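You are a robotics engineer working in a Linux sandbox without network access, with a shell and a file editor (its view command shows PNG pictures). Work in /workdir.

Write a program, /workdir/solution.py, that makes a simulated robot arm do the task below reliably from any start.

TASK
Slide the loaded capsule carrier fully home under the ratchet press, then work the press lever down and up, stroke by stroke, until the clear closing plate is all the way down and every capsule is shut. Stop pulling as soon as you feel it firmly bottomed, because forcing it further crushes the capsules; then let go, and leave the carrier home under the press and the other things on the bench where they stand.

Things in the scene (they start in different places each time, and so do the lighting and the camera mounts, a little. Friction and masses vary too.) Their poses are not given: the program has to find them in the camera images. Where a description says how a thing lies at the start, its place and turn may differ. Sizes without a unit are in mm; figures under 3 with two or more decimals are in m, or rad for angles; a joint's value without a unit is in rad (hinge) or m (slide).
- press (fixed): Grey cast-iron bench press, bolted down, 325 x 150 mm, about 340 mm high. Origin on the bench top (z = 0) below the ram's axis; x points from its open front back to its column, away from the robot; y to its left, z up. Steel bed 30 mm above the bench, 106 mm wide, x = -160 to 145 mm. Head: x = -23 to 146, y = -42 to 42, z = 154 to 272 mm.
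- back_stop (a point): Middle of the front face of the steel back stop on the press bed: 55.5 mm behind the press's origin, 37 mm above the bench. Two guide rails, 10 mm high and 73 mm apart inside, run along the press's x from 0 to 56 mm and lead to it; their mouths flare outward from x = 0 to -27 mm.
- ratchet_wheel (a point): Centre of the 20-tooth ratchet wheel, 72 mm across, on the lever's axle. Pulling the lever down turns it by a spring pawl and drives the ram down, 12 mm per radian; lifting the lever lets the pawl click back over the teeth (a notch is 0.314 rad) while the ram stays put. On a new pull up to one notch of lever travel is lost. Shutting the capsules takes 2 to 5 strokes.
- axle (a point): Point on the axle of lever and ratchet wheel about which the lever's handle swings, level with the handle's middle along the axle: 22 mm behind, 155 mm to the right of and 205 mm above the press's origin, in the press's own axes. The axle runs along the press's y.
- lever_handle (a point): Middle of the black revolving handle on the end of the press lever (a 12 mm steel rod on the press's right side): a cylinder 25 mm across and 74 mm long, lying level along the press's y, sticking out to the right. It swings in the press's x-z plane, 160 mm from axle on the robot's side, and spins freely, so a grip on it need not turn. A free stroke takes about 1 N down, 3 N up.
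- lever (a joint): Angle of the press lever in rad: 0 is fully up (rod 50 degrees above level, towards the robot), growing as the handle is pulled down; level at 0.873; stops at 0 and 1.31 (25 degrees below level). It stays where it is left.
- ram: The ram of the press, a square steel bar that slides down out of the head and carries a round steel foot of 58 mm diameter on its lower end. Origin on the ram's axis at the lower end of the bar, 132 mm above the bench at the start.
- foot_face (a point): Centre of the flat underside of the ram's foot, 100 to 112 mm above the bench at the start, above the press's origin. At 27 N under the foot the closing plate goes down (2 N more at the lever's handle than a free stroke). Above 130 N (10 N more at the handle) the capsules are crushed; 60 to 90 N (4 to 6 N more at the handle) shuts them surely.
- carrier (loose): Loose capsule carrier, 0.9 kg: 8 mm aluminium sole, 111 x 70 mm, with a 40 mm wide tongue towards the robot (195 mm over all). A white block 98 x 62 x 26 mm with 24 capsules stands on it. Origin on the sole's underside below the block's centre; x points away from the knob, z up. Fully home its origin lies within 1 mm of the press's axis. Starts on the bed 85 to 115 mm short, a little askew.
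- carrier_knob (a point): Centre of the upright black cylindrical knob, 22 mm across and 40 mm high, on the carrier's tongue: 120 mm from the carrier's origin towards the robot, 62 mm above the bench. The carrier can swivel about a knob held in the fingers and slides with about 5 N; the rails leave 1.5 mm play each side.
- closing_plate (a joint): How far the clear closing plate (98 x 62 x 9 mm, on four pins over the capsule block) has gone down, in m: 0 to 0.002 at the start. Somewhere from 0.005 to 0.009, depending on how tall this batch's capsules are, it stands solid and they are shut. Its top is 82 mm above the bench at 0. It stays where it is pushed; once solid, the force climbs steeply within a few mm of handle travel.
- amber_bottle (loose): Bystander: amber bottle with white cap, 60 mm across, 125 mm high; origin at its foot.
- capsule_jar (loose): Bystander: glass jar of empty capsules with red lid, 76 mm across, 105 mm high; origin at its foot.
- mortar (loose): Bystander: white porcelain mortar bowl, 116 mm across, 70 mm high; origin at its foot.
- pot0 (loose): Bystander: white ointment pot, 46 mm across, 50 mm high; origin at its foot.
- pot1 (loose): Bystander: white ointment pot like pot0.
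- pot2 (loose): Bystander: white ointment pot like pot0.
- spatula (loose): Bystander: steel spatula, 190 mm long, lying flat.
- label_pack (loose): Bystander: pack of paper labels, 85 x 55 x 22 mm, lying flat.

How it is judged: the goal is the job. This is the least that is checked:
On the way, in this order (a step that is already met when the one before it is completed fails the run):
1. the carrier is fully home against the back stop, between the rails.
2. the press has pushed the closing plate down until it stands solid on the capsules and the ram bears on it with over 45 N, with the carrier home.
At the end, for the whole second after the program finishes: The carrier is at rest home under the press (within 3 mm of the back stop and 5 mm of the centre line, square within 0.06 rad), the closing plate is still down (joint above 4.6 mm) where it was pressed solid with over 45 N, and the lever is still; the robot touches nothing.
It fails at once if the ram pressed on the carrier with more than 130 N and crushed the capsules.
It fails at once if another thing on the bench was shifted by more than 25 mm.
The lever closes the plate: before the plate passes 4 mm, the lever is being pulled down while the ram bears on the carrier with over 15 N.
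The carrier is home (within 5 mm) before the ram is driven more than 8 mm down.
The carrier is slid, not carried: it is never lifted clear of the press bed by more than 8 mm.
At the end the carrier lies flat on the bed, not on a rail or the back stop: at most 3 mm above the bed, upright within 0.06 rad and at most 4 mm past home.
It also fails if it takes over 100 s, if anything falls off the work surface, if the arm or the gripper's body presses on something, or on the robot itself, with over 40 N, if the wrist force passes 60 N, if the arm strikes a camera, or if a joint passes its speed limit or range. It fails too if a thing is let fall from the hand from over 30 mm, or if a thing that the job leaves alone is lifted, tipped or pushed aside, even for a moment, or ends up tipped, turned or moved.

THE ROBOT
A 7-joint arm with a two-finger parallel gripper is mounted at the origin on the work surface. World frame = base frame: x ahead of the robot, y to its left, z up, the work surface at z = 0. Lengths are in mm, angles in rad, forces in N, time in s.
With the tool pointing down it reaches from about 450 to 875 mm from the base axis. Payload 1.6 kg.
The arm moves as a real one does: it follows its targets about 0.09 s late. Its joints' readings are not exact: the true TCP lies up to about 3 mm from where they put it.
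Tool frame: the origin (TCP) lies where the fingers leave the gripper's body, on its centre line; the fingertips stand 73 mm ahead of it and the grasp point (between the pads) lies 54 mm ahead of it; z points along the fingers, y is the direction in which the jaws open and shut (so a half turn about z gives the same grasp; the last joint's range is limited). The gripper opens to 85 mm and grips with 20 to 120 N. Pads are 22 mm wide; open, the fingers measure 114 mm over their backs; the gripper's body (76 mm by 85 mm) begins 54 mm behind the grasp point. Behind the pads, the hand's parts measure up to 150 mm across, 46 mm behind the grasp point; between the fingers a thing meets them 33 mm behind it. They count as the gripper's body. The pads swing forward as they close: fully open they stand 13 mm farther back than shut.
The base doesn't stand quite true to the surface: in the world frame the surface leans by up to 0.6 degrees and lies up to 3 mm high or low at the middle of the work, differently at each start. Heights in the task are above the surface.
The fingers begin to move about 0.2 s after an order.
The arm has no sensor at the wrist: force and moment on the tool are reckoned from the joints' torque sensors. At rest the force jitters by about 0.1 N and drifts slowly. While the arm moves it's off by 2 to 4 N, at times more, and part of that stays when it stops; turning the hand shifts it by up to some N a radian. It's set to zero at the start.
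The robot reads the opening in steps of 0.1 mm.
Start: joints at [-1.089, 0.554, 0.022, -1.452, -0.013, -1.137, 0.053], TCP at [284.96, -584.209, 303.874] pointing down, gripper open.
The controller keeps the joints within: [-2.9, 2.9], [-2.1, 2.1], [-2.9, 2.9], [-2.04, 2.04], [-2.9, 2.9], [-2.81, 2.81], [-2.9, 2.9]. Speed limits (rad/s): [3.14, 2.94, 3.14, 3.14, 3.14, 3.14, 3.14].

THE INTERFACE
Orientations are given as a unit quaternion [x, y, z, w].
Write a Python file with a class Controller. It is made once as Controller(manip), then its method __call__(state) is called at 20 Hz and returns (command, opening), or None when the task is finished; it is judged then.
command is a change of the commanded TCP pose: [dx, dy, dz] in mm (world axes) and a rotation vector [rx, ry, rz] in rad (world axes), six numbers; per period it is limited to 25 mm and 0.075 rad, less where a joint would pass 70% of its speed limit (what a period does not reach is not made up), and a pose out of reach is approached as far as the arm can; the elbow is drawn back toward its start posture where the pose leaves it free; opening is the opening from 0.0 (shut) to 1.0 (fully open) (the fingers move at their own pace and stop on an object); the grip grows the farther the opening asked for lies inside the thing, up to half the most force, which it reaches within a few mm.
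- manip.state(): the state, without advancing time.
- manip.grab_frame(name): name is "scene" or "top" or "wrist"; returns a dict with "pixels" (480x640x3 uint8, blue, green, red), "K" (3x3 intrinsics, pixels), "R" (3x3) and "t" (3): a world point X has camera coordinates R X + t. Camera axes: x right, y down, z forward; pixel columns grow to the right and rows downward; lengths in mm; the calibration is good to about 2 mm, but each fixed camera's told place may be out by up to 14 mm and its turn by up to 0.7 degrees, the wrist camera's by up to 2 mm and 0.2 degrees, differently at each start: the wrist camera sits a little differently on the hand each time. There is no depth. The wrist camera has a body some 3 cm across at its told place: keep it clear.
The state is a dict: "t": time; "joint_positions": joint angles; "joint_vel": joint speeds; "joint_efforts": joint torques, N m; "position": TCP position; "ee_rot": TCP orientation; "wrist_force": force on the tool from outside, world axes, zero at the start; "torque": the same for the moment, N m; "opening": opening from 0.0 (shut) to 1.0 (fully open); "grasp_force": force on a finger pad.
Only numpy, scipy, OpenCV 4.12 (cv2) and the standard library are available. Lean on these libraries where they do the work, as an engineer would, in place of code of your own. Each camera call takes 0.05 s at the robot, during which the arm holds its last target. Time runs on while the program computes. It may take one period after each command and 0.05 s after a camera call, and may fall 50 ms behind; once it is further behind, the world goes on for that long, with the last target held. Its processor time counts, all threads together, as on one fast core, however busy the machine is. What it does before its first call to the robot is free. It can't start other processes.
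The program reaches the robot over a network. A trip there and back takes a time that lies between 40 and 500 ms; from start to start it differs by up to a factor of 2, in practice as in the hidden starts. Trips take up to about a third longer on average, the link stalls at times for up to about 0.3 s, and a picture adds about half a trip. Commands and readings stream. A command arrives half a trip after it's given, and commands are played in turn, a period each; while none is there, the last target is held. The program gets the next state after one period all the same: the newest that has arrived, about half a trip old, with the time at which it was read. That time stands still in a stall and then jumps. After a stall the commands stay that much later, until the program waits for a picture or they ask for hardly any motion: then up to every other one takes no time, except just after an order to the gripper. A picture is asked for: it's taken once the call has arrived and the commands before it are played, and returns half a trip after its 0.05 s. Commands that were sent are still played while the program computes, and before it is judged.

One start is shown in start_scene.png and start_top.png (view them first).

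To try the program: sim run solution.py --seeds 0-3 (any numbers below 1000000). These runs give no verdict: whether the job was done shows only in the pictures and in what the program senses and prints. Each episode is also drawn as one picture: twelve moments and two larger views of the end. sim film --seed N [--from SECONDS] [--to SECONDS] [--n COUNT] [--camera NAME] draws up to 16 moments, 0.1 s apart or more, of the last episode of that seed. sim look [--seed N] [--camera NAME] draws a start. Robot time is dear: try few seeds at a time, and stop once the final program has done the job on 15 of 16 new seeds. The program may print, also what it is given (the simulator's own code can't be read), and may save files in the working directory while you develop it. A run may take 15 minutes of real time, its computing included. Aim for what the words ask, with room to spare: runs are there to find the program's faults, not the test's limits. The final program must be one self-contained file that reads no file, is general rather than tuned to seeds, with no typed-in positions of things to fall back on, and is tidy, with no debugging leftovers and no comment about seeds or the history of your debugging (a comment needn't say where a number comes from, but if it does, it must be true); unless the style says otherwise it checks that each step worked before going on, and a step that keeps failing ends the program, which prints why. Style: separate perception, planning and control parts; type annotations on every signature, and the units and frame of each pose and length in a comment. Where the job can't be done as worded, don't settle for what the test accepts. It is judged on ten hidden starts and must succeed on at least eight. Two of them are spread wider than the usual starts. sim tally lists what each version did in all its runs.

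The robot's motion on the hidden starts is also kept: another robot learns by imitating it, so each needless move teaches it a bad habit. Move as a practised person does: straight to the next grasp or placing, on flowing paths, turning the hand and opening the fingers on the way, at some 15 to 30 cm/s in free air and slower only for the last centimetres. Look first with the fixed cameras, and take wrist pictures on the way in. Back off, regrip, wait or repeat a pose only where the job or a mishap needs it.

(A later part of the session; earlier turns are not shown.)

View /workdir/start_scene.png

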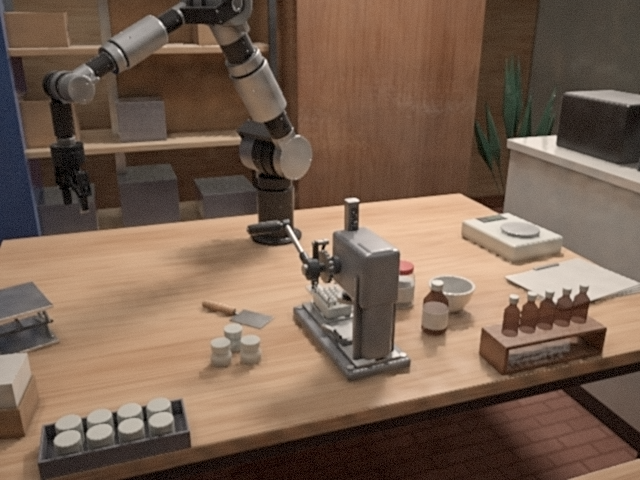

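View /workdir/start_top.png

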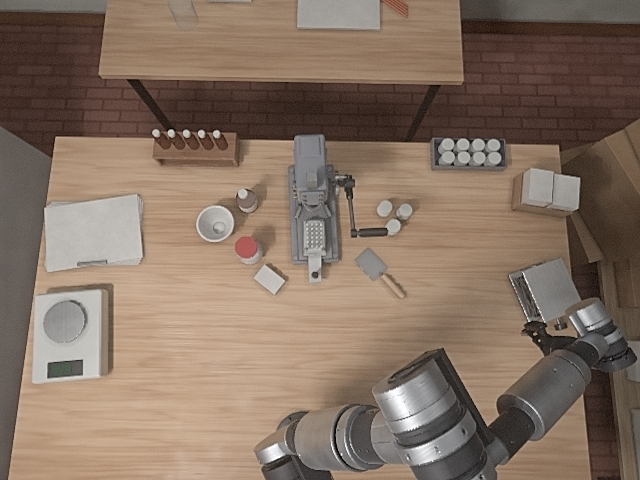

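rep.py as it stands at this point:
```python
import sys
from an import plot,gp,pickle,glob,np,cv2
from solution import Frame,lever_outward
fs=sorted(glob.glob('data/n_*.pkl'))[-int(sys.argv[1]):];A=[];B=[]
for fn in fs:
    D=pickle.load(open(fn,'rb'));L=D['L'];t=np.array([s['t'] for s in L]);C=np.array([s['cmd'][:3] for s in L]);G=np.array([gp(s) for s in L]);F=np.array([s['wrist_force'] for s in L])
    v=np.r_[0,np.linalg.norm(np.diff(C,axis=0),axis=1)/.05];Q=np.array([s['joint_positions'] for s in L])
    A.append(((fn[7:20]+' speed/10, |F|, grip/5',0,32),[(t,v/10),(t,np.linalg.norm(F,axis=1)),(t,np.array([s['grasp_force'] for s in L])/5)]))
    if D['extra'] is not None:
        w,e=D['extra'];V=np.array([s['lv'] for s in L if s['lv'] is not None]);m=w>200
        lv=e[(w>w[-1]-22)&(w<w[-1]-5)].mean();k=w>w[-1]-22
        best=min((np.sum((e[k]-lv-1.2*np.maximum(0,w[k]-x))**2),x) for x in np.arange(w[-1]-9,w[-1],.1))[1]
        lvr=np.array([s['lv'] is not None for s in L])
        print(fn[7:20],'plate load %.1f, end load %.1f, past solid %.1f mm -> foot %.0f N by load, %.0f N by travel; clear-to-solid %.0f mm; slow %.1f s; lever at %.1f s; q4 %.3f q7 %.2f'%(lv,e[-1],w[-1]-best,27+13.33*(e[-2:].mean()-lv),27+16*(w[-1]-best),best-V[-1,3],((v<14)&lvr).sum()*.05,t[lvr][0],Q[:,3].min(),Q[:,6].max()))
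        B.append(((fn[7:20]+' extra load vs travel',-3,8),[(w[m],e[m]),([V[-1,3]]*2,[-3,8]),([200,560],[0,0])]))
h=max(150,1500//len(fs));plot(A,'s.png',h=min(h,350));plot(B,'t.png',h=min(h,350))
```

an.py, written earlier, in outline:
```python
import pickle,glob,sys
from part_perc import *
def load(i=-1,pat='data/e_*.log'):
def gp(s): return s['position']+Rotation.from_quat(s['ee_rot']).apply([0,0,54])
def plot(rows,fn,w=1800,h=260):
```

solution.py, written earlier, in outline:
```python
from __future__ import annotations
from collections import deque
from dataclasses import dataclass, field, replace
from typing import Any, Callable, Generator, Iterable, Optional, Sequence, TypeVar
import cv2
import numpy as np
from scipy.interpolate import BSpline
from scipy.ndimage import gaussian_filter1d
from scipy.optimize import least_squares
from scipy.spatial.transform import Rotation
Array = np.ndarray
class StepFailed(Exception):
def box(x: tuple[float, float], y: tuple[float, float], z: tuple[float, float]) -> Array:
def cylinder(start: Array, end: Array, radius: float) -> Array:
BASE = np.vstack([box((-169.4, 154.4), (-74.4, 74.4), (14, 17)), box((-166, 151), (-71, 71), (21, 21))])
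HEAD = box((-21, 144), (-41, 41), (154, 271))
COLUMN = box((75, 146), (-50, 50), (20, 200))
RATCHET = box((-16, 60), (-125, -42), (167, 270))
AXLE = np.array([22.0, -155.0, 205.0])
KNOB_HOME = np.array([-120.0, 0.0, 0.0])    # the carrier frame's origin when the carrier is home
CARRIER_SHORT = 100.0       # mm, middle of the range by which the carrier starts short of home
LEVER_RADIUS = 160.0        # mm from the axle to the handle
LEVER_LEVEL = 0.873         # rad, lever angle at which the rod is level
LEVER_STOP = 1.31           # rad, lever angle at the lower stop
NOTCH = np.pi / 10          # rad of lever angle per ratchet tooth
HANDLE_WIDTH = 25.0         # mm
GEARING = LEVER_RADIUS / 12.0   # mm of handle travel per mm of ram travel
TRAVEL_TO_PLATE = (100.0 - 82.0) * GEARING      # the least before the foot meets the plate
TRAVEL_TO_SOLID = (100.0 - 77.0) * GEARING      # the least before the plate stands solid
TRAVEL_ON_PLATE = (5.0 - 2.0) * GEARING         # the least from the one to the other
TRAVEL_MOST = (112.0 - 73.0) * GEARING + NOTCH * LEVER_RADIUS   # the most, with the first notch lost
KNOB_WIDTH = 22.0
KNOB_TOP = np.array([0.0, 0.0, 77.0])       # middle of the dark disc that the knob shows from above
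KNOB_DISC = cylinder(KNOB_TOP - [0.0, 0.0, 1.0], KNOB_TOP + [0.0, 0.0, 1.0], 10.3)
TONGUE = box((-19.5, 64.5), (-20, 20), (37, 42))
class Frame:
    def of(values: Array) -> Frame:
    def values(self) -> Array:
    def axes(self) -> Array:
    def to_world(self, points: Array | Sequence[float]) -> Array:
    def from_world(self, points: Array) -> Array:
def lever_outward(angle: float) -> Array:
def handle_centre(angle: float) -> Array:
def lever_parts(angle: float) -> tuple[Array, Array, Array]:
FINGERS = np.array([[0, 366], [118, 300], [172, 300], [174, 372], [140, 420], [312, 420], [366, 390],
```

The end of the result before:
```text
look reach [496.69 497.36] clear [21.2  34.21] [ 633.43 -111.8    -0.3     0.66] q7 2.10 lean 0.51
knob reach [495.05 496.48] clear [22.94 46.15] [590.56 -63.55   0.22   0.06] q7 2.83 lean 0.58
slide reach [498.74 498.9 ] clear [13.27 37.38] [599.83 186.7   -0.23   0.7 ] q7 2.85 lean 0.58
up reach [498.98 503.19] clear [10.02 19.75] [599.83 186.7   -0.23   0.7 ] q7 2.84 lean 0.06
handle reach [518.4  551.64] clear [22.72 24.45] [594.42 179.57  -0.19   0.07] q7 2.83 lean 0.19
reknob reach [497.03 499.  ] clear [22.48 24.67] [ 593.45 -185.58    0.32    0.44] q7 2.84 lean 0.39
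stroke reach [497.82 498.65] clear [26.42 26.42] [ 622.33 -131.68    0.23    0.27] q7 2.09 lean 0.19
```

```bash
cd /workdir && cat solution.py part_dev.py > exp.py && sim run exp.py --seeds 12,100,101 && python3 rep.py 3
cat > seat.py <<'E'
import sys
from an import gp,pickle,glob,np,cv2
from solution import *
np.set_printoptions(precision=1,suppress=True,linewidth=220)
T=[]
for fn in sorted(glob.glob('data/n_*.pkl'))[-int(sys.argv[1]):]:
    D=pickle.load(open(fn,'rb'));L=D['L'];P=Frame.of(D['press'])
    op=np.array([s['op'] for s in L]);i=np.where((op[1:]==85)&(op[:-1]<30))[0][0]
    S=L[i-4:i+18]
    print(fn);print('x',np.array([P.from_world(gp(s))[0] for s in S]));print('f',np.array([-np.array(s['wrist_force'])@P.axes[:,0] for s in S]));print('g',np.array([s['grasp_force'] for s in S]))
    f=[f for f in D['fr'] if f['name']=='wrist'][1];v=View(f);im=f['pixels'].copy()
    c=v.project(P.to_world([[-125,0,35]]))[0].astype(int);k=4;w=80
    big=cv2.resize(im,None,fx=k,fy=k,interpolation=cv2.INTER_CUBIC)
    for seg in ([[-160,-53,30],[-160,53,30]],[[-139.5,-20,38],[-139.5,20,38]],[[-55.5,-35,38],[-55.5,35,38]]):
        a=(v.project(P.to_world(seg))+.5)*k;cv2.line(big,tuple(a[0].astype(int)),tuple(a[1].astype(int)),(0,0,255),1)
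    big=cv2.copyMakeBorder(big,400,400,400,400,0)
    T.append(big[c[1]*k+400-w*k:c[1]*k+400+w*k,c[0]*k+400-w*k:c[0]*k+400+w*k])
cv2.imwrite('u.png',np.hstack(T))
E
python3 seat.py 3
```

```text
seed 12: ran (32.32 s, 0.15 s of it while the program computed)
  peaks (forces smoothed over 0.04 s; joint_speed as a share of its limit): {'wrist_N': 23.05, 'joint_speed': 0.42}
  printed:
    press [663.63 132.91   3.45  -0.13] carrier [-222.4     2.92] -0.053 False
    press [664.43 131.11   4.43  -0.13] carrier [-121.21   -1.6 ] 0.000 True
    Done: the plate bottomed on stroke 4.
    n_1799222228615_19149 q0 0.323/0.297 deepest 464 clear 412 rise 3.0 delay 0.25 off 1.3
seed 100: ran (28.11 s, 0.12 s of it while the program computed)
  peaks (forces smoothed over 0.04 s; joint_speed as a share of its limit): {'wrist_N': 15.42, 'joint_speed': 0.44}
  printed:
    press [617.34  84.68   0.98  -0.19] carrier [-204.49   -5.94] 0.044 False
    press [618.22  83.88   2.14  -0.18] carrier [-120.32   -1.88] 0.000 True
    Done: the plate bottomed on stroke 4.
    n_1799222230465_19150 q0 0.669/0.669 deepest 415 clear 372 rise 3.9 delay 0.20 off 0.5
seed 101: ran (48.66 s, 0.14 s of it while the program computed)
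  peaks (forces smoothed over 0.04 s; joint_speed as a share of its limit): {'wrist_N': 22.22, 'joint_speed': 0.39}
  printed:
    press [668.48 -10.22   1.33   0.04] carrier [-225.92    6.88] -0.017 False
    press [669.61 -11.58   2.29   0.04] carrier [-122.42   -0.97] 0.000 True
    Done: the plate bottomed on stroke 4.
    n_1799222231082_19148 q0 0.363/0.324 deepest 505 clear 371 rise 3.5 delay 0.25 off 1.5
seed 12 drawn, picture: /workdir/pics/film_23_12.png
seed 100 drawn, picture: /workdir/pics/film_23_100.png
seed 101 drawn, picture: /workdir/pics/film_23_101.png
3 run
1799222228615 plate load 1.9, end load 5.0, past solid 3.1 mm -> foot 69 N by load, 77 N by travel; clear-to-solid 49 mm; slow 10.2 s; lever at 11.1 s; q4 -2.026 q7 2.74
1799222230465 plate load 1.7, end load 5.5, past solid 3.6 mm -> foot 80 N by load, 85 N by travel; clear-to-solid 39 mm; slow 7.3 s; lever at 10.4 s; q4 -2.026 q7 2.82
1799222231082 plate load -0.6, end load 5.2, past solid 5.0 mm -> foot 104 N by load, 107 N by travel; clear-to-solid 129 mm; slow 26.9 s; lever at 10.7 s; q4 -2.010 q7 2.65
data/n_1799222228615_19149.pkl
x [-123.0 -121.5 -121.3 -121.3 -121.2 -121.2 -121.1 -121.0 -121.0 -121.0 -120.9 -120.8 -120.9 -120.1 -118.3 -118.1 -118.1 -118.2 -118.7 -119.7 -121.5 -123.3]
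f [  3.5   5.5   7.8   8.9  11.0  12.1  12.9  15.0  15.8  17.1  16.0  16.1  15.5   3.0   1.3   2.0   1.6   1.8   2.2   1.8   1.1   2.2]
g [  9.2   9.2   9.4   9.5   9.6   9.7   9.9  10.2  10.3  10.5  10.3  10.3  10.7   0.1   0.0   0.0   0.0   0.0   0.0   0.0   0.0   0.0]
data/n_1799222230465_19150.pkl
x [-120.7 -120.0 -119.9 -119.9 -119.9 -119.8 -119.8 -119.8 -119.7 -119.7 -119.7 -119.7 -118.9 -117.1 -117.1 -116.9 -116.9 -117.9 -119.4 -120.7 -121.9 -123.2]
f [  5.3   5.8   8.6  10.6  12.3  13.7  14.8  16.2  16.9  18.0  17.6  16.3   4.8   5.3   5.9   5.5   4.8   4.2   4.0   3.7   4.1   3.5]
g [  9.4   9.4   9.5   9.5   9.7  10.0  10.1  10.3  10.5  10.6  10.6  10.6   0.0   0.0   0.0   0.0   0.0   0.0   0.0   0.0   0.0   0.0]
data/n_1799222231082_19148.pkl
x [-122.1 -122.1 -122.0 -121.9 -121.9 -121.8 -121.8 -121.6 -121.6 -121.4 -121.4 -121.2 -121.2 -121.2 -120.1 -118.7 -118.9 -119.0 -120.0 -121.1 -122.3 -124.0]
f [-0.9 -0.1  1.5  2.0  4.3  5.4  6.6  7.3  8.9  9.6 10.2  8.8  7.4  0.8 -2.8 -3.7 -3.1 -3.5 -3.3 -6.5 -5.8 -5.0]
g [  9.2   9.4   9.6   9.6   9.8   9.9  10.1  10.1  10.4  10.6  10.7  10.5  10.8   2.5   0.0   0.0   0.0   0.0   0.0   0.0   0.0   0.0]
```

View /workdir/t.png

View /workdir/u.png

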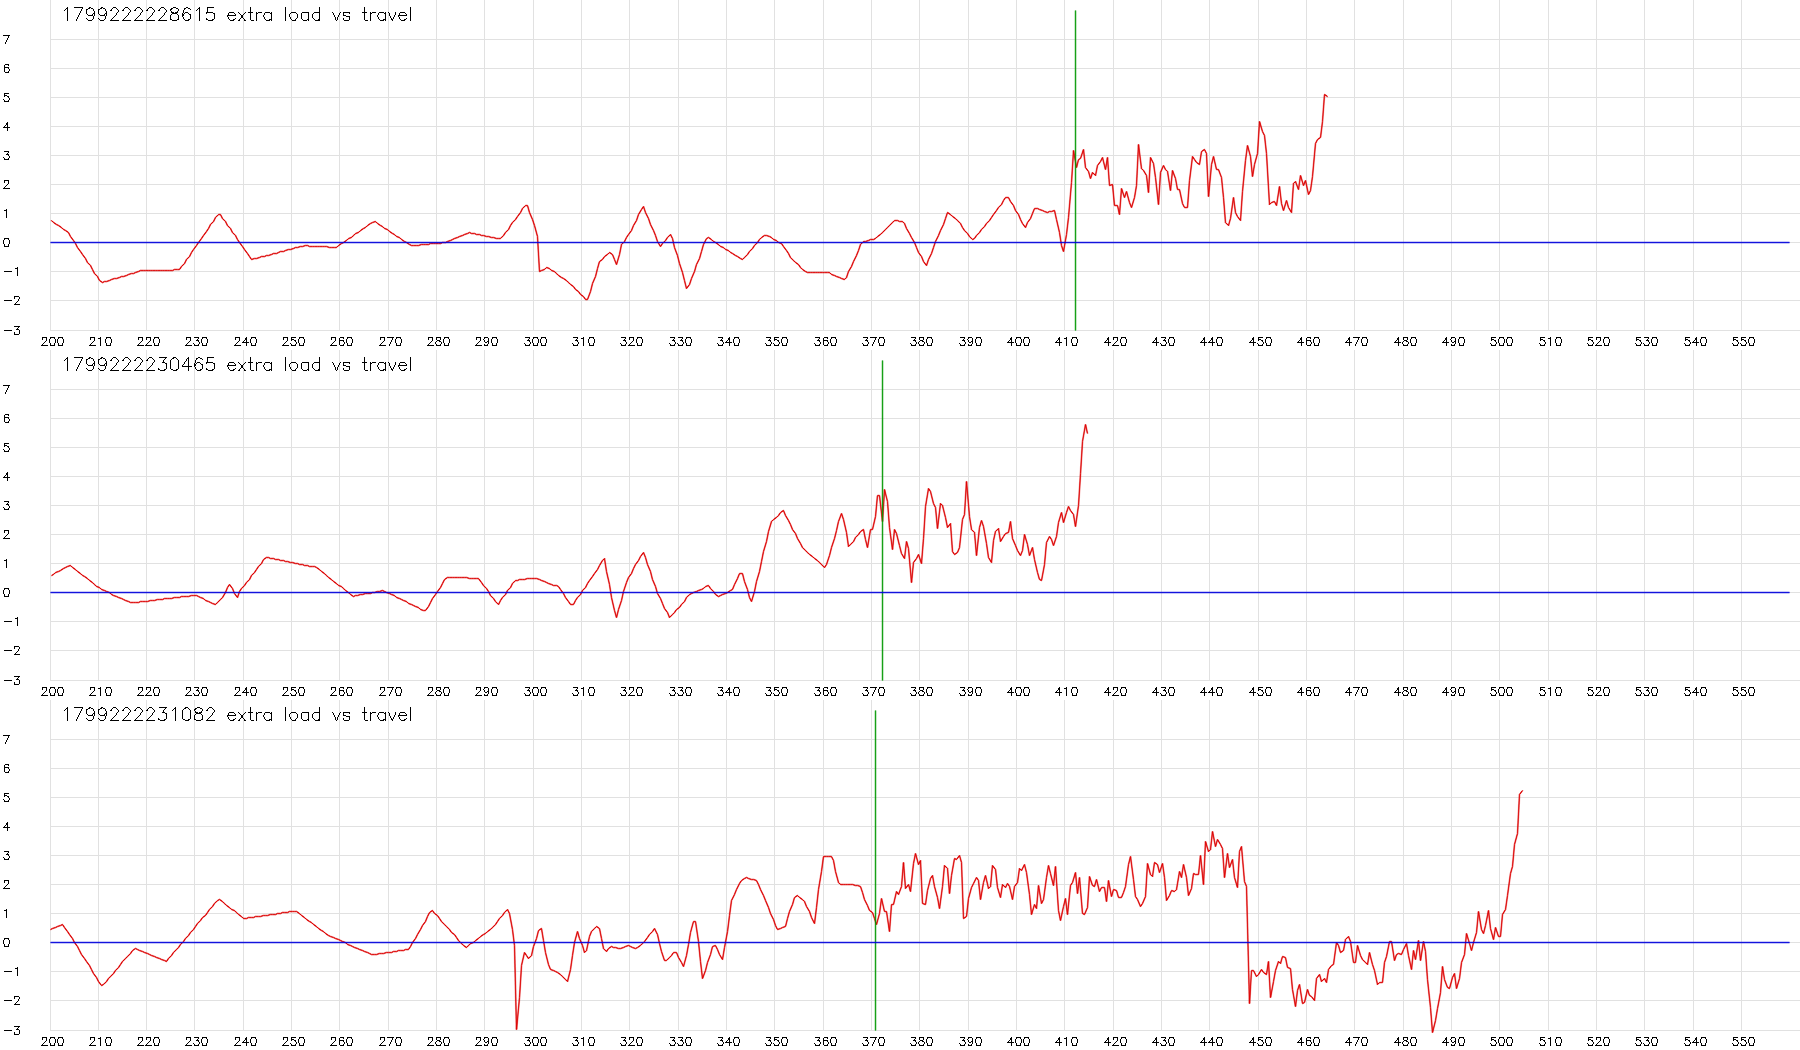

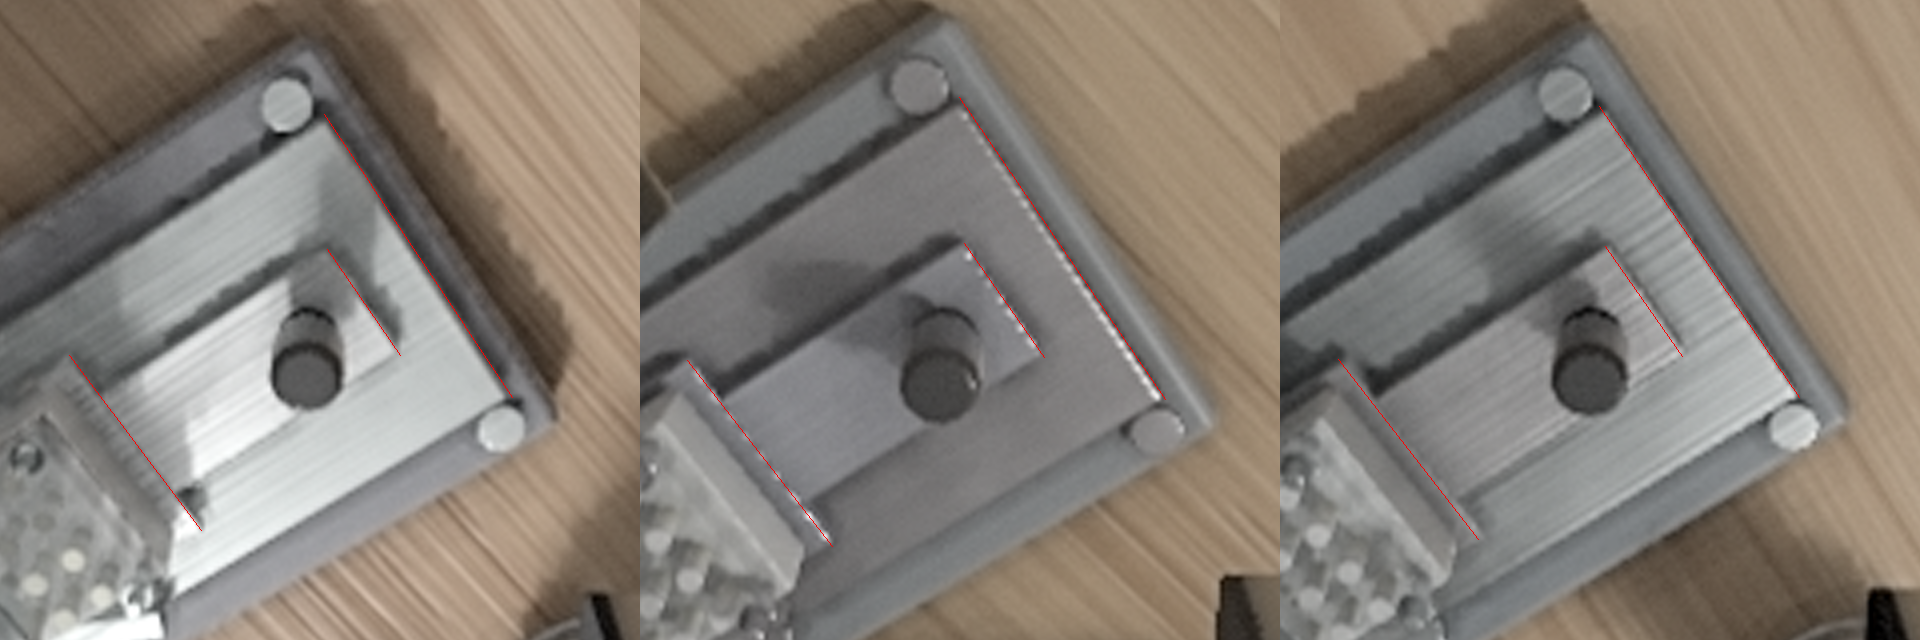

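```bash
cd /workdir && cat > lf.py <<'E'
import sys
from an import gp,pickle,glob,np,cv2,plot
from solution import *
np.set_printoptions(precision=3,suppress=True,linewidth=220)
A=[]
for fn in sorted(glob.glob('data/n_*.pkl'))[-int(sys.argv[1]):]:
    D=pickle.load(open(fn,'rb'));L=[s for s in D['L'] if s['lv'] is not None]
    if not L or 'idle' not in D: continue
    P=Frame.of(D['press']);V=np.array([s['lv'] for s in L]);c=V[-1,8:11]
    G=P.from_world(np.array([gp(s) for s in L]))-c;q=LEVER_LEVEL-np.arctan2(G[:,2],-G[:,0])
    from scipy.signal import find_peaks
    hi=find_peaks(q,prominence=.2)[0];lo=find_peaks(-q,prominence=.2)[0]
    print(fn[7:20],'start %.3f'%q[0],'hi',q[hi],'lo',q[lo],'lift-3n',q[hi][:len(lo)]-q[lo]-3*NOTCH,'end %.3f'%q[-1],'centre',c-AXLE)
    F=(np.array([s['wrist_force'] for s in L])-D['idle'])@P.axes
    load=np.array([f@lever_outward(a-np.pi/2) for f,a in zip(F,q)])
    b=[0,*lo];e=[*hi,len(q)]
    A.append(((fn[7:20],-2,9),[(q[i:j],load[i:j]) for i,j in zip(b,e)]+[([.2,1.3],[0,0])]))
plot(A[-4:],'t.png',h=350)
E
python3 lf.py 14
```

```text
1799220930385 start 0.595 hi [ 1.237  1.219  1.240] lo [ 0.208  0.204] lift-3n [ 0.086  0.072] end 0.159 centre [-3.424  2.007 -2.641]
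1799220930396 start 0.397 hi [ 1.243  1.235  1.234] lo [ 0.230  0.230  0.230] lift-3n [ 0.071  0.063  0.062] end 0.371 centre [-2.153  0.556 -1.393]
1799220931013 start 0.187 hi [ 1.242  1.220  1.070] lo [ 0.212  0.207] lift-3n [ 0.087  0.071] end 0.814 centre [-0.030  0.771 -1.176]
1799221649382 start 0.024 hi [ 1.236  1.233  0.837] lo [ 0.223  0.210] lift-3n [ 0.071  0.081] end 0.605 centre [-1.837  2.138 -3.206]
1799221650448 start 0.019 hi [ 1.240  1.239  0.971] lo [ 0.241  0.231] lift-3n [ 0.056  0.065] end 0.722 centre [ 0.703 -0.409  0.074]
1799221650539 start 0.575 hi [ 1.238  1.230  0.940] lo [ 0.217  0.218] lift-3n [ 0.079  0.069] end 0.729 centre [-2.580  2.550 -3.666]
1799222228615 start 0.297 hi [ 1.234  1.235  1.238] lo [ 0.211  0.218] lift-3n [ 0.081  0.074] end 0.193 centre [-1.470  1.978 -3.794]
1799222230465 start 0.669 hi [ 1.240  1.218  1.221] lo [ 0.212  0.207  0.216] lift-3n [ 0.085  0.069  0.063] end 0.245 centre [ 0.547  4.395  0.567]
1799222231082 start 0.324 hi [ 1.238  1.233  1.238  0.662] lo [ 0.231  0.231  0.243] lift-3n [ 0.065  0.060  0.053] end 0.444 centre [-3.390  2.019 -5.376]
```

View /workdir/t.png

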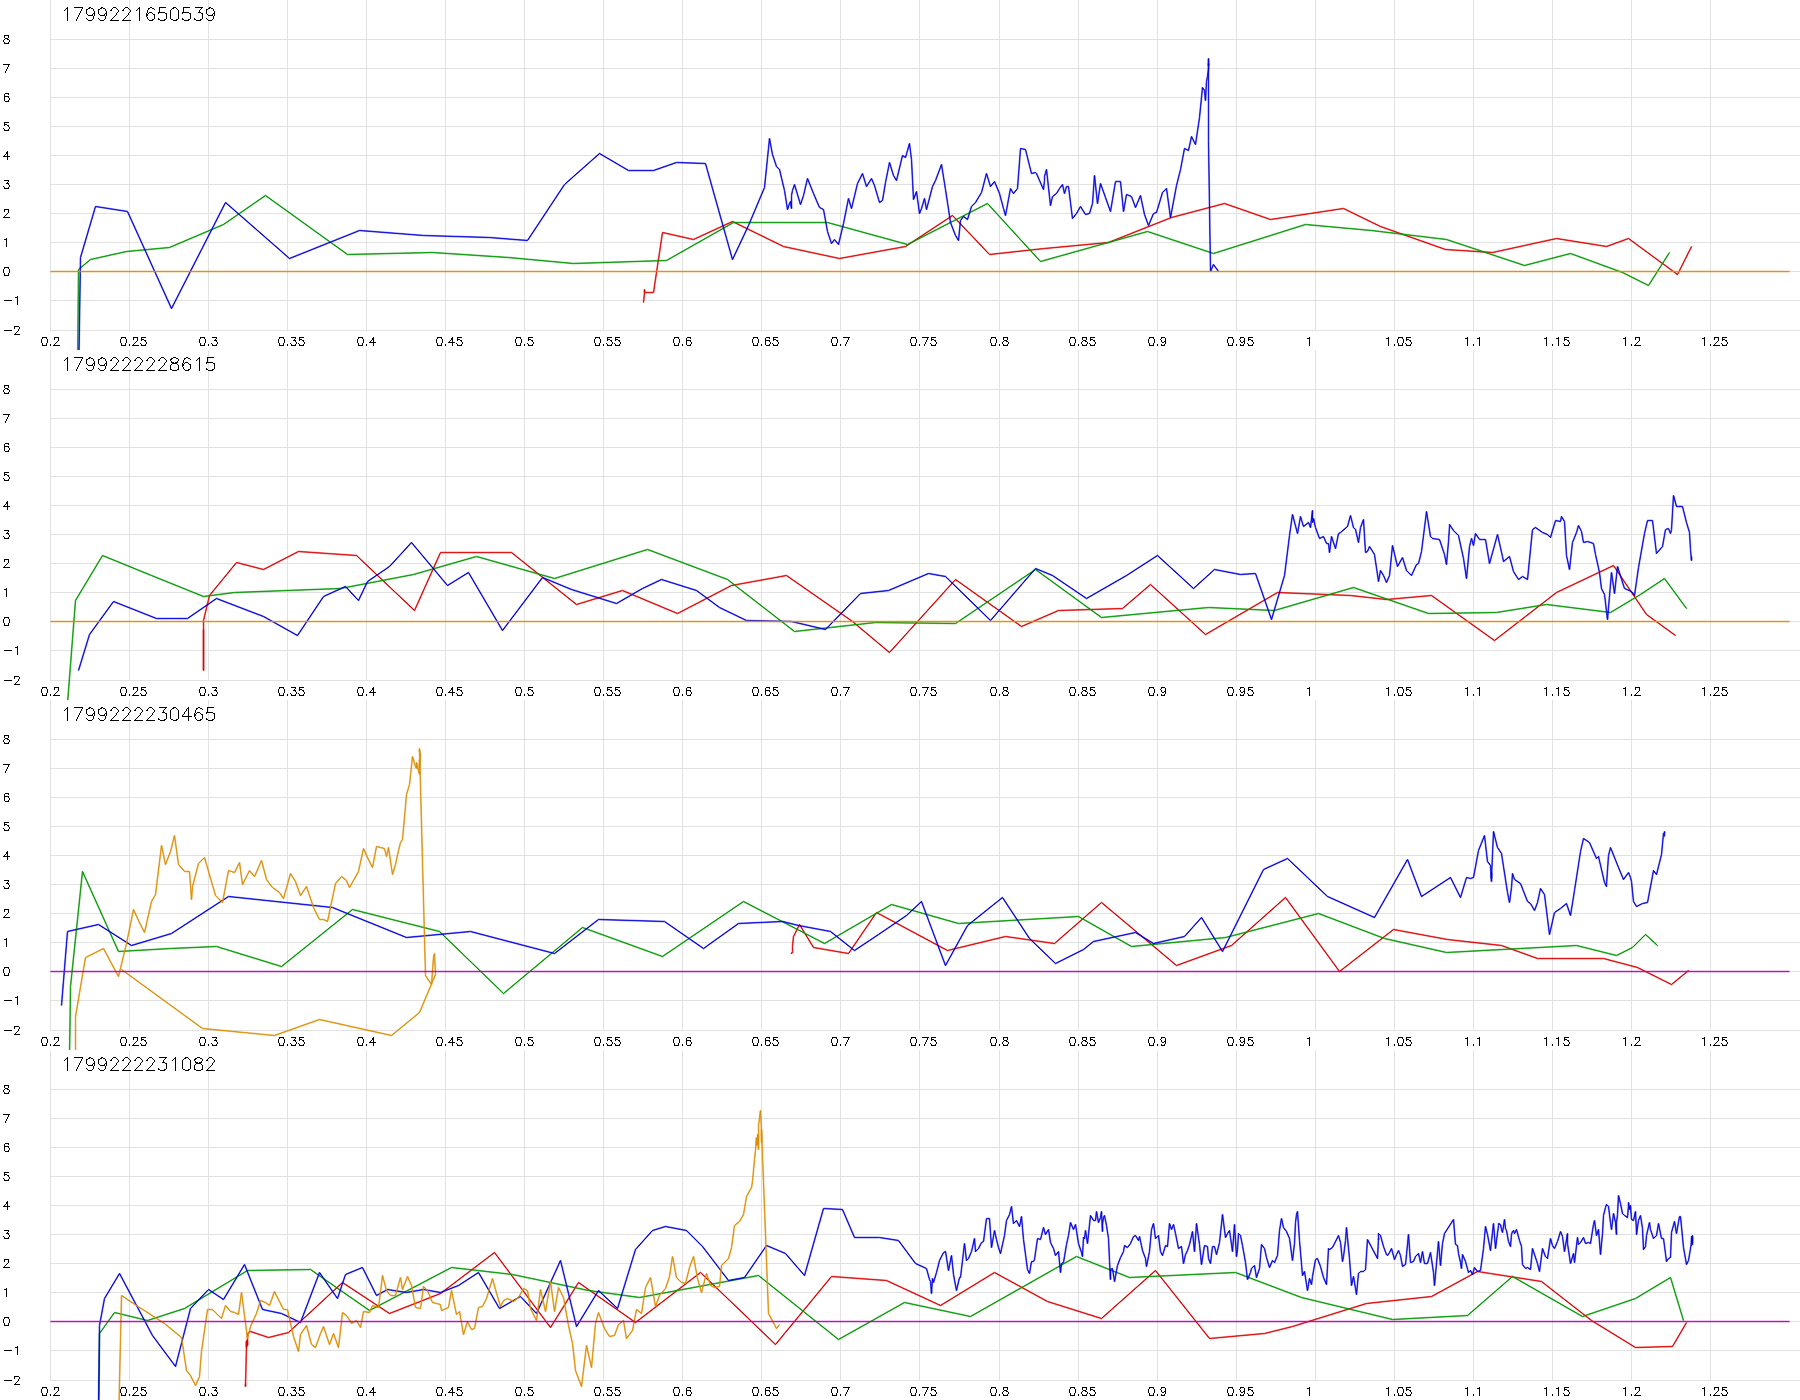

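View /workdir/s.png

```bash
cd /workdir && cat mc.py; python3 - <<'E'
from an import *
fn=sorted(glob.glob('data/n_*.pkl'))[-1]
L=[s for s in pickle.load(open(fn,'rb'))['L'] if s['lv'] is not None]
V=np.array([s['lv'] for s in L]);t=np.array([s['t'] for s in L])
v=np.r_[0,np.diff(V[:,0])*160/.05]
for i in range(200,300):print('%.2f v %.1f lead %.2f deepest %.1f rise %.1f off %.2f'%(t[i],v[i],(V[i,0]-V[i,1])*160,V[i,2],V[i,4],V[i,5]))
E
```

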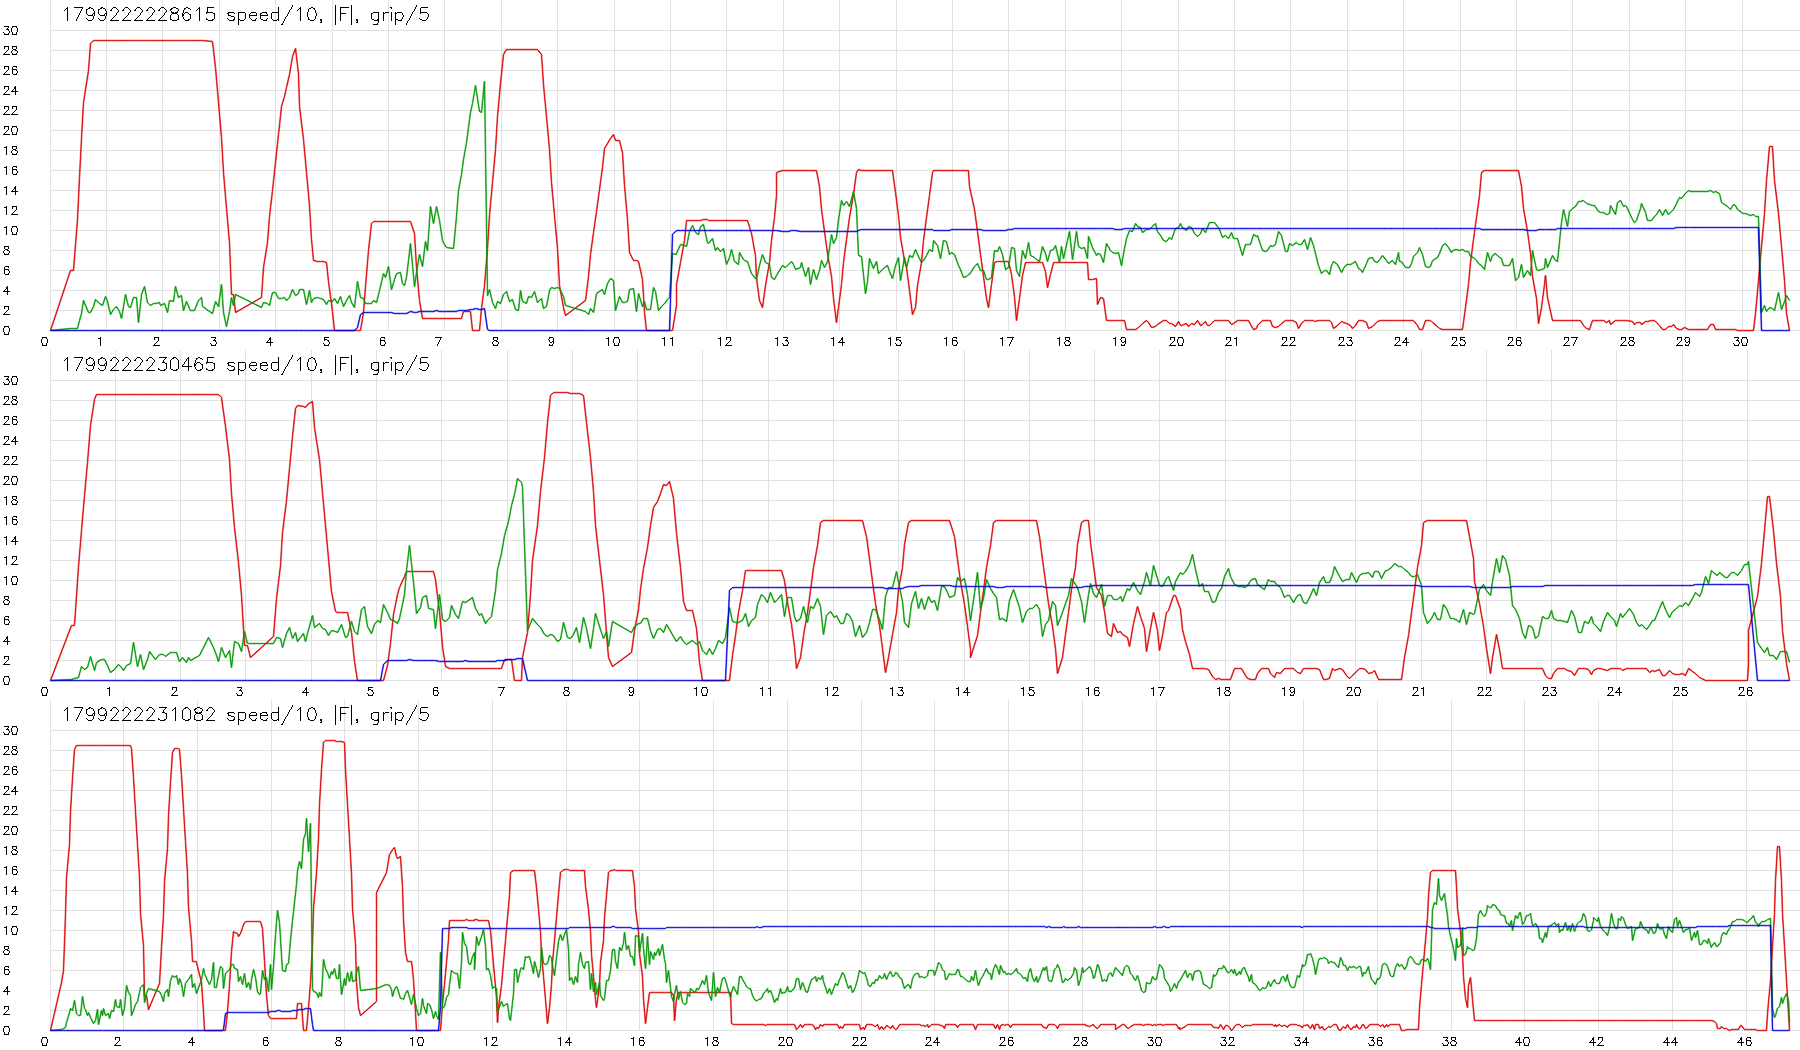

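```text
import sys,numpy as np
from multiprocessing import Pool
import solution as S
from solution import *
class FA(Arm):
    def __init__(s,p): s.p=p.copy(); s.f=np.zeros(3); s.pose=Pose(p.copy(),0.); s.idle_force=np.zeros(3); s.state={'t':0}
    point=property(lambda s:s.p); force=property(lambda s:s.f)
    def holds(s,w): return True
    def step(s,pose):
        s.pose=pose; yield pose.point
def learn(s,p): pass
S.Arc.learn=learn
def run(a):
    seed,kw=a
    for k,v in kw.items(): setattr(S,k,v)
    r=np.random.default_rng(seed);q0=r.uniform(.25,.7);f=r.uniform(100,112);p0=r.uniform(0,2);sol=r.uniform(5,9);k=1.2*r.uniform(.85,1.15);step=r.uniform(1.7,2.2)
    rtt=r.uniform(.08,.24)*kw.get('RT',1);off0=r.uniform(-1,3.5);sl=r.normal(0,.8)
    P=Frame(np.zeros(3),0.);arm=FA(handle_centre(q0));lv=Lever(arm,P,q0);g=lv.shut_capsules()
    dt=.01;s=q0*160;tgt=s;bite=(0.395+np.ceil((q0-.395)/NOTCH)*NOTCH)*160;W=0;on=(f-82+p0)*GEARING;so=(f-82+sol)*GEARING
    n1,n2=r.normal(size=2);Q=[];ST=[];t=0;stall=-1;nxt=0;Fm=0;done=None;last=s;tc=0;vs=[];lastarr=0
    for i in range(12000):
        t=i*dt
        if r.random()<dt/6: stall=t+r.uniform(.1,.3)
        if i%5==0 and done is None:
            while ST and ST[0][0]<=t: _,arm.p,arm.f=ST.pop(0);arm.state['t']+=1
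            try: p=next(g)
            except StopIteration: done=t;p=None
            except StepFailed as e: print(seed,e);return (-1,t,0,0,0)
            if p is not None:
                c=lv.arc.polar(p-lv.give)[0]*160;Q.append((max(t,stall)+rtt/2*r.uniform(1,1.5),c,abs(c-last)<.08));vs.append(abs(c-last)/.05);last=c
        if Q and Q[0][0]<=t and t>=nxt-1e-9:
            _,tgt,tiny=Q.pop(0);nxt=t+.05
            if tiny and Q and Q[0][0]<=t: _,tgt,_=Q.pop(0)
        e=0 if W<on else (step+k*max(0,W-so))*max(0,1-(bite-s)/2.5)
        off=off0*(1.2-s/160)+e*.2*(1.3-s/160)
        ds=(tgt-(off if t>.3 else 0)-s)*dt/.08;s+=ds
        if s>bite: W+=s-bite;bite=s
        while s<bite-NOTCH*160-4: bite-=NOTCH*160
        Fm=max(Fm,(27+k*(W-so)*GEARING) if W>so else 0)
        a1,a2=np.exp(-abs(ds)/1.0),np.exp(-abs(ds)/12);n1=a1*n1+np.sqrt(1-a1*a1)*r.normal();n2=a2*n2+np.sqrt(1-a2*a2)*r.normal()
        if i%5==2:
            load=(e if ds>-.1 else -6)+1+sl*(s/160-.7)+.63*n1+.33*n2+.1*r.normal()
            ST.append((max(max(t,stall)+rtt/2*r.uniform(1,1.5),ST[-1][0] if ST else 0),handle_centre(s/160),load*lever_outward(s/160-np.pi/2)))
        if done is not None and t>done+.8: break
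    vs=np.array(vs);return Fm,t,(vs<14).sum()*.05,lv.notches/3+1,lv.lag.delay-rtt
if __name__=='__main__':
    N=int(sys.argv[1])
    for kw in eval(sys.argv[2]):
        with Pool(4) as p: R=np.array(p.map(run,[(i,kw) for i in range(N)]))
        F=R[:,0];print(kw,'F pct',np.percentile(F,[0,1,5,50,95,99,100]).round(),'<45',np.nonzero(F<45)[0],'>130',np.nonzero(F>130)[0],'in60-90 %.2f'%np.mean((F>60)&(F<90)),'t',np.percentile(R[:,1],[50,95,100]).round(1),'slow',np.percentile(R[:,2],[50,95,100]).round(1),'strokes',np.bincount(R[:,3].astype(int)),'d-rtt',np.percentile(R[:,4],[5,50,95]).round(2))
20.65 v 5.1 lead 2.45 deepest 378.6 rise 0.4 off 0.34
20.71 v 4.3 lead 2.38 deepest 378.9 rise 0.8 off 0.33
20.75 v 0.0 lead 2.19 deepest 379.0 rise 1.1 off 0.17
20.80 v 2.2 lead 2.06 deepest 379.3 rise 0.9 off 0.07
20.84 v 1.6 lead 1.87 deepest 379.6 rise 1.2 off 0.06
20.89 v 5.1 lead 1.82 deepest 379.9 rise 0.8 off -0.12
20.94 v 3.4 lead 1.74 deepest 380.1 rise 1.0 off -0.12
20.98 v 5.1 lead 1.78 deepest 380.3 rise 0.6 off -0.12
21.06 v 5.1 lead 1.65 deepest 380.7 rise 0.1 off -0.20
21.10 v 5.1 lead 1.75 deepest 380.9 rise -0.3 off -0.20
21.15 v 5.1 lead 1.78 deepest 381.1 rise -0.4 off -0.20
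21.21 v 5.1 lead 1.80 deepest 381.3 rise -0.6 off -0.20
21.23 v 5.1 lead 1.95 deepest 381.4 rise -0.5 off -0.20
21.30 v 5.1 lead 1.91 deepest 381.7 rise 0.0 off -0.38
21.35 v 5.1 lead 1.90 deepest 382.0 rise 0.1 off -0.57
21.40 v 1.4 lead 1.71 deepest 382.3 rise 0.6 off -0.57
21.45 v 4.0 lead 1.66 deepest 382.5 rise 0.5 off -0.66
21.50 v 1.6 lead 1.49 deepest 382.8 rise 0.8 off -0.66
21.55 v 5.1 lead 1.46 deepest 383.0 rise 0.4 off -0.68
21.60 v 5.1 lead 1.46 deepest 383.3 rise 0.4 off -0.68
21.65 v 5.1 lead 1.47 deepest 383.5 rise 0.1 off -0.68
21.71 v 5.1 lead 1.44 deepest 383.8 rise 0.0 off -0.70
21.76 v 5.1 lead 1.54 deepest 384.0 rise -0.4 off -0.70
21.80 v 5.1 lead 1.65 deepest 384.1 rise -0.3 off -0.70
21.85 v 5.1 lead 1.70 deepest 384.3 rise -0.2 off -0.70
21.90 v 5.1 lead 1.71 deepest 384.6 rise -0.2 off -0.70
21.95 v 5.1 lead 1.71 deepest 384.8 rise 0.1 off -0.70
21.99 v 0.7 lead 1.51 deepest 385.1 rise 0.6 off -0.82
22.05 v 2.6 lead 1.35 deepest 385.4 rise 0.6 off -0.85
22.09 v 0.6 lead 1.18 deepest 385.6 rise 0.9 off -0.85
22.14 v 5.1 lead 1.16 deepest 385.8 rise 0.5 off -0.85
22.20 v 5.1 lead 1.12 deepest 386.1 rise 0.4 off -0.86
22.25 v 5.1 lead 1.26 deepest 386.2 rise 0.1 off -0.86
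22.30 v 5.1 lead 1.40 deepest 386.4 rise 0.3 off -0.86
22.35 v 3.6 lead 1.53 deepest 386.4 rise 0.3 off -0.86
22.39 v 3.1 lead 1.56 deepest 386.5 rise 0.4 off -0.86
22.45 v 5.1 lead 1.59 deepest 386.8 rise 0.1 off -0.86
22.50 v 0.0 lead 1.33 deepest 387.0 rise 1.0 off -0.86
22.56 v 3.5 lead 1.18 deepest 387.3 rise 0.8 off -0.86
22.60 v 0.4 lead 1.01 deepest 387.5 rise 1.1 off -0.86
22.64 v 1.1 lead 0.90 deepest 387.7 rise 1.2 off -0.86
22.68 v 4.1 lead 0.98 deepest 387.8 rise 1.0 off -0.86
22.75 v 3.3 lead 0.93 deepest 388.0 rise 1.1 off -0.86
22.79 v 1.2 lead 0.92 deepest 388.1 rise 1.3 off -0.80
22.85 v 4.7 lead 1.05 deepest 388.2 rise 1.0 off -0.80
22.89 v 1.9 lead 1.10 deepest 388.2 rise 1.0 off -0.80
22.93 v 0.8 lead 1.09 deepest 388.3 rise 1.1 off -0.80
22.99 v 1.9 lead 0.99 deepest 388.5 rise 1.2 off -0.80
23.05 v 5.1 lead 1.07 deepest 388.7 rise 0.9 off -0.80
23.10 v 5.1 lead 1.19 deepest 388.8 rise 0.8 off -0.80
23.15 v 5.1 lead 1.27 deepest 389.0 rise 0.5 off -0.80
23.18 v 5.1 lead 1.45 deepest 389.1 rise 0.1 off -0.71
23.23 v 5.1 lead 1.66 deepest 389.1 rise 0.1 off -0.58
23.29 v 5.1 lead 1.79 deepest 389.2 rise 0.1 off -0.54
23.35 v 5.1 lead 1.79 deepest 389.5 rise -0.7 off -0.39
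23.40 v 5.1 lead 1.80 deepest 389.7 rise -0.6 off -0.39
23.45 v 5.1 lead 1.75 deepest 390.1 rise -0.6 off -0.65
23.51 v 5.1 lead 1.69 deepest 390.4 rise -0.2 off -0.86
23.54 v 5.1 lead 1.78 deepest 390.5 rise -0.1 off -0.86
23.58 v 5.1 lead 1.81 deepest 390.8 rise -0.1 off -0.86
23.65 v 4.5 lead 1.73 deepest 391.1 rise 0.1 off -0.86
23.70 v 4.3 lead 1.65 deepest 391.4 rise 0.2 off -0.86
23.74 v 4.0 lead 1.64 deepest 391.6 rise 0.2 off -0.86
23.81 v 5.1 lead 1.55 deepest 391.9 rise 0.3 off -0.88
23.83 v 3.0 lead 1.58 deepest 392.0 rise 0.3 off -0.88
23.90 v 5.1 lead 1.52 deepest 392.3 rise 0.0 off -0.88
23.95 v 5.1 lead 1.53 deepest 392.6 rise -0.2 off -0.88
23.98 v 5.1 lead 1.65 deepest 392.7 rise -0.4 off -0.88
24.05 v 5.1 lead 1.62 deepest 393.0 rise -0.4 off -0.88
24.10 v 5.1 lead 1.69 deepest 393.2 rise -0.2 off -0.88
24.15 v 4.7 lead 1.73 deepest 393.4 rise 0.1 off -0.88
24.20 v 4.2 lead 1.68 deepest 393.6 rise 0.2 off -0.88
24.25 v 1.7 lead 1.53 deepest 393.9 rise 0.4 off -0.88
24.30 v 5.1 lead 1.53 deepest 394.1 rise -0.1 off -0.88
24.32 v 5.1 lead 1.64 deepest 394.3 rise -0.1 off -0.88
24.39 v 5.1 lead 1.57 deepest 394.6 rise -0.2 off -0.80
24.43 v 5.1 lead 1.62 deepest 394.8 rise -0.3 off -0.80
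24.49 v 5.1 lead 1.63 deepest 395.1 rise 0.2 off -0.79
24.55 v 5.1 lead 1.71 deepest 395.2 rise 0.2 off -0.75
24.60 v 2.4 lead 1.59 deepest 395.5 rise 0.5 off -0.75
24.65 v 4.3 lead 1.62 deepest 395.7 rise 0.4 off -0.75
24.70 v 5.1 lead 1.60 deepest 395.9 rise 0.2 off -0.75
24.75 v 5.1 lead 1.56 deepest 396.2 rise 0.0 off -0.82
24.78 v 5.1 lead 1.64 deepest 396.4 rise -0.4 off -0.82
24.85 v 5.1 lead 1.62 deepest 396.7 rise -0.3 off -0.82
24.90 v 5.1 lead 1.68 deepest 396.9 rise -0.4 off -0.82
24.96 v 5.1 lead 1.72 deepest 397.1 rise -0.3 off -0.82
25.00 v 5.1 lead 1.75 deepest 397.3 rise 0.1 off -0.82
25.05 v 5.1 lead 1.76 deepest 397.6 rise -0.2 off -0.82
25.09 v 0.6 lead 1.56 deepest 397.8 rise 0.5 off -0.82
25.15 v 5.1 lead 1.51 deepest 398.1 rise -0.1 off -0.82
25.18 v 5.1 lead 1.60 deepest 398.3 rise -0.1 off -0.82
25.25 v 5.1 lead 1.50 deepest 398.6 rise -0.1 off -0.83
25.30 v 5.1 lead 1.50 deepest 398.9 rise -0.3 off -0.83
25.34 v 5.1 lead 1.60 deepest 399.0 rise -0.3 off -0.83
25.40 v 5.1 lead 1.70 deepest 399.2 rise -0.3 off -0.83
25.45 v 5.1 lead 1.74 deepest 399.4 rise -0.1 off -0.83
25.50 v 5.1 lead 1.77 deepest 399.6 rise -0.3 off -0.83
25.54 v 5.1 lead 1.82 deepest 399.8 rise -0.3 off -0.83
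25.59 v 5.1 lead 1.80 deepest 400.1 rise -0.0 off -0.83
```

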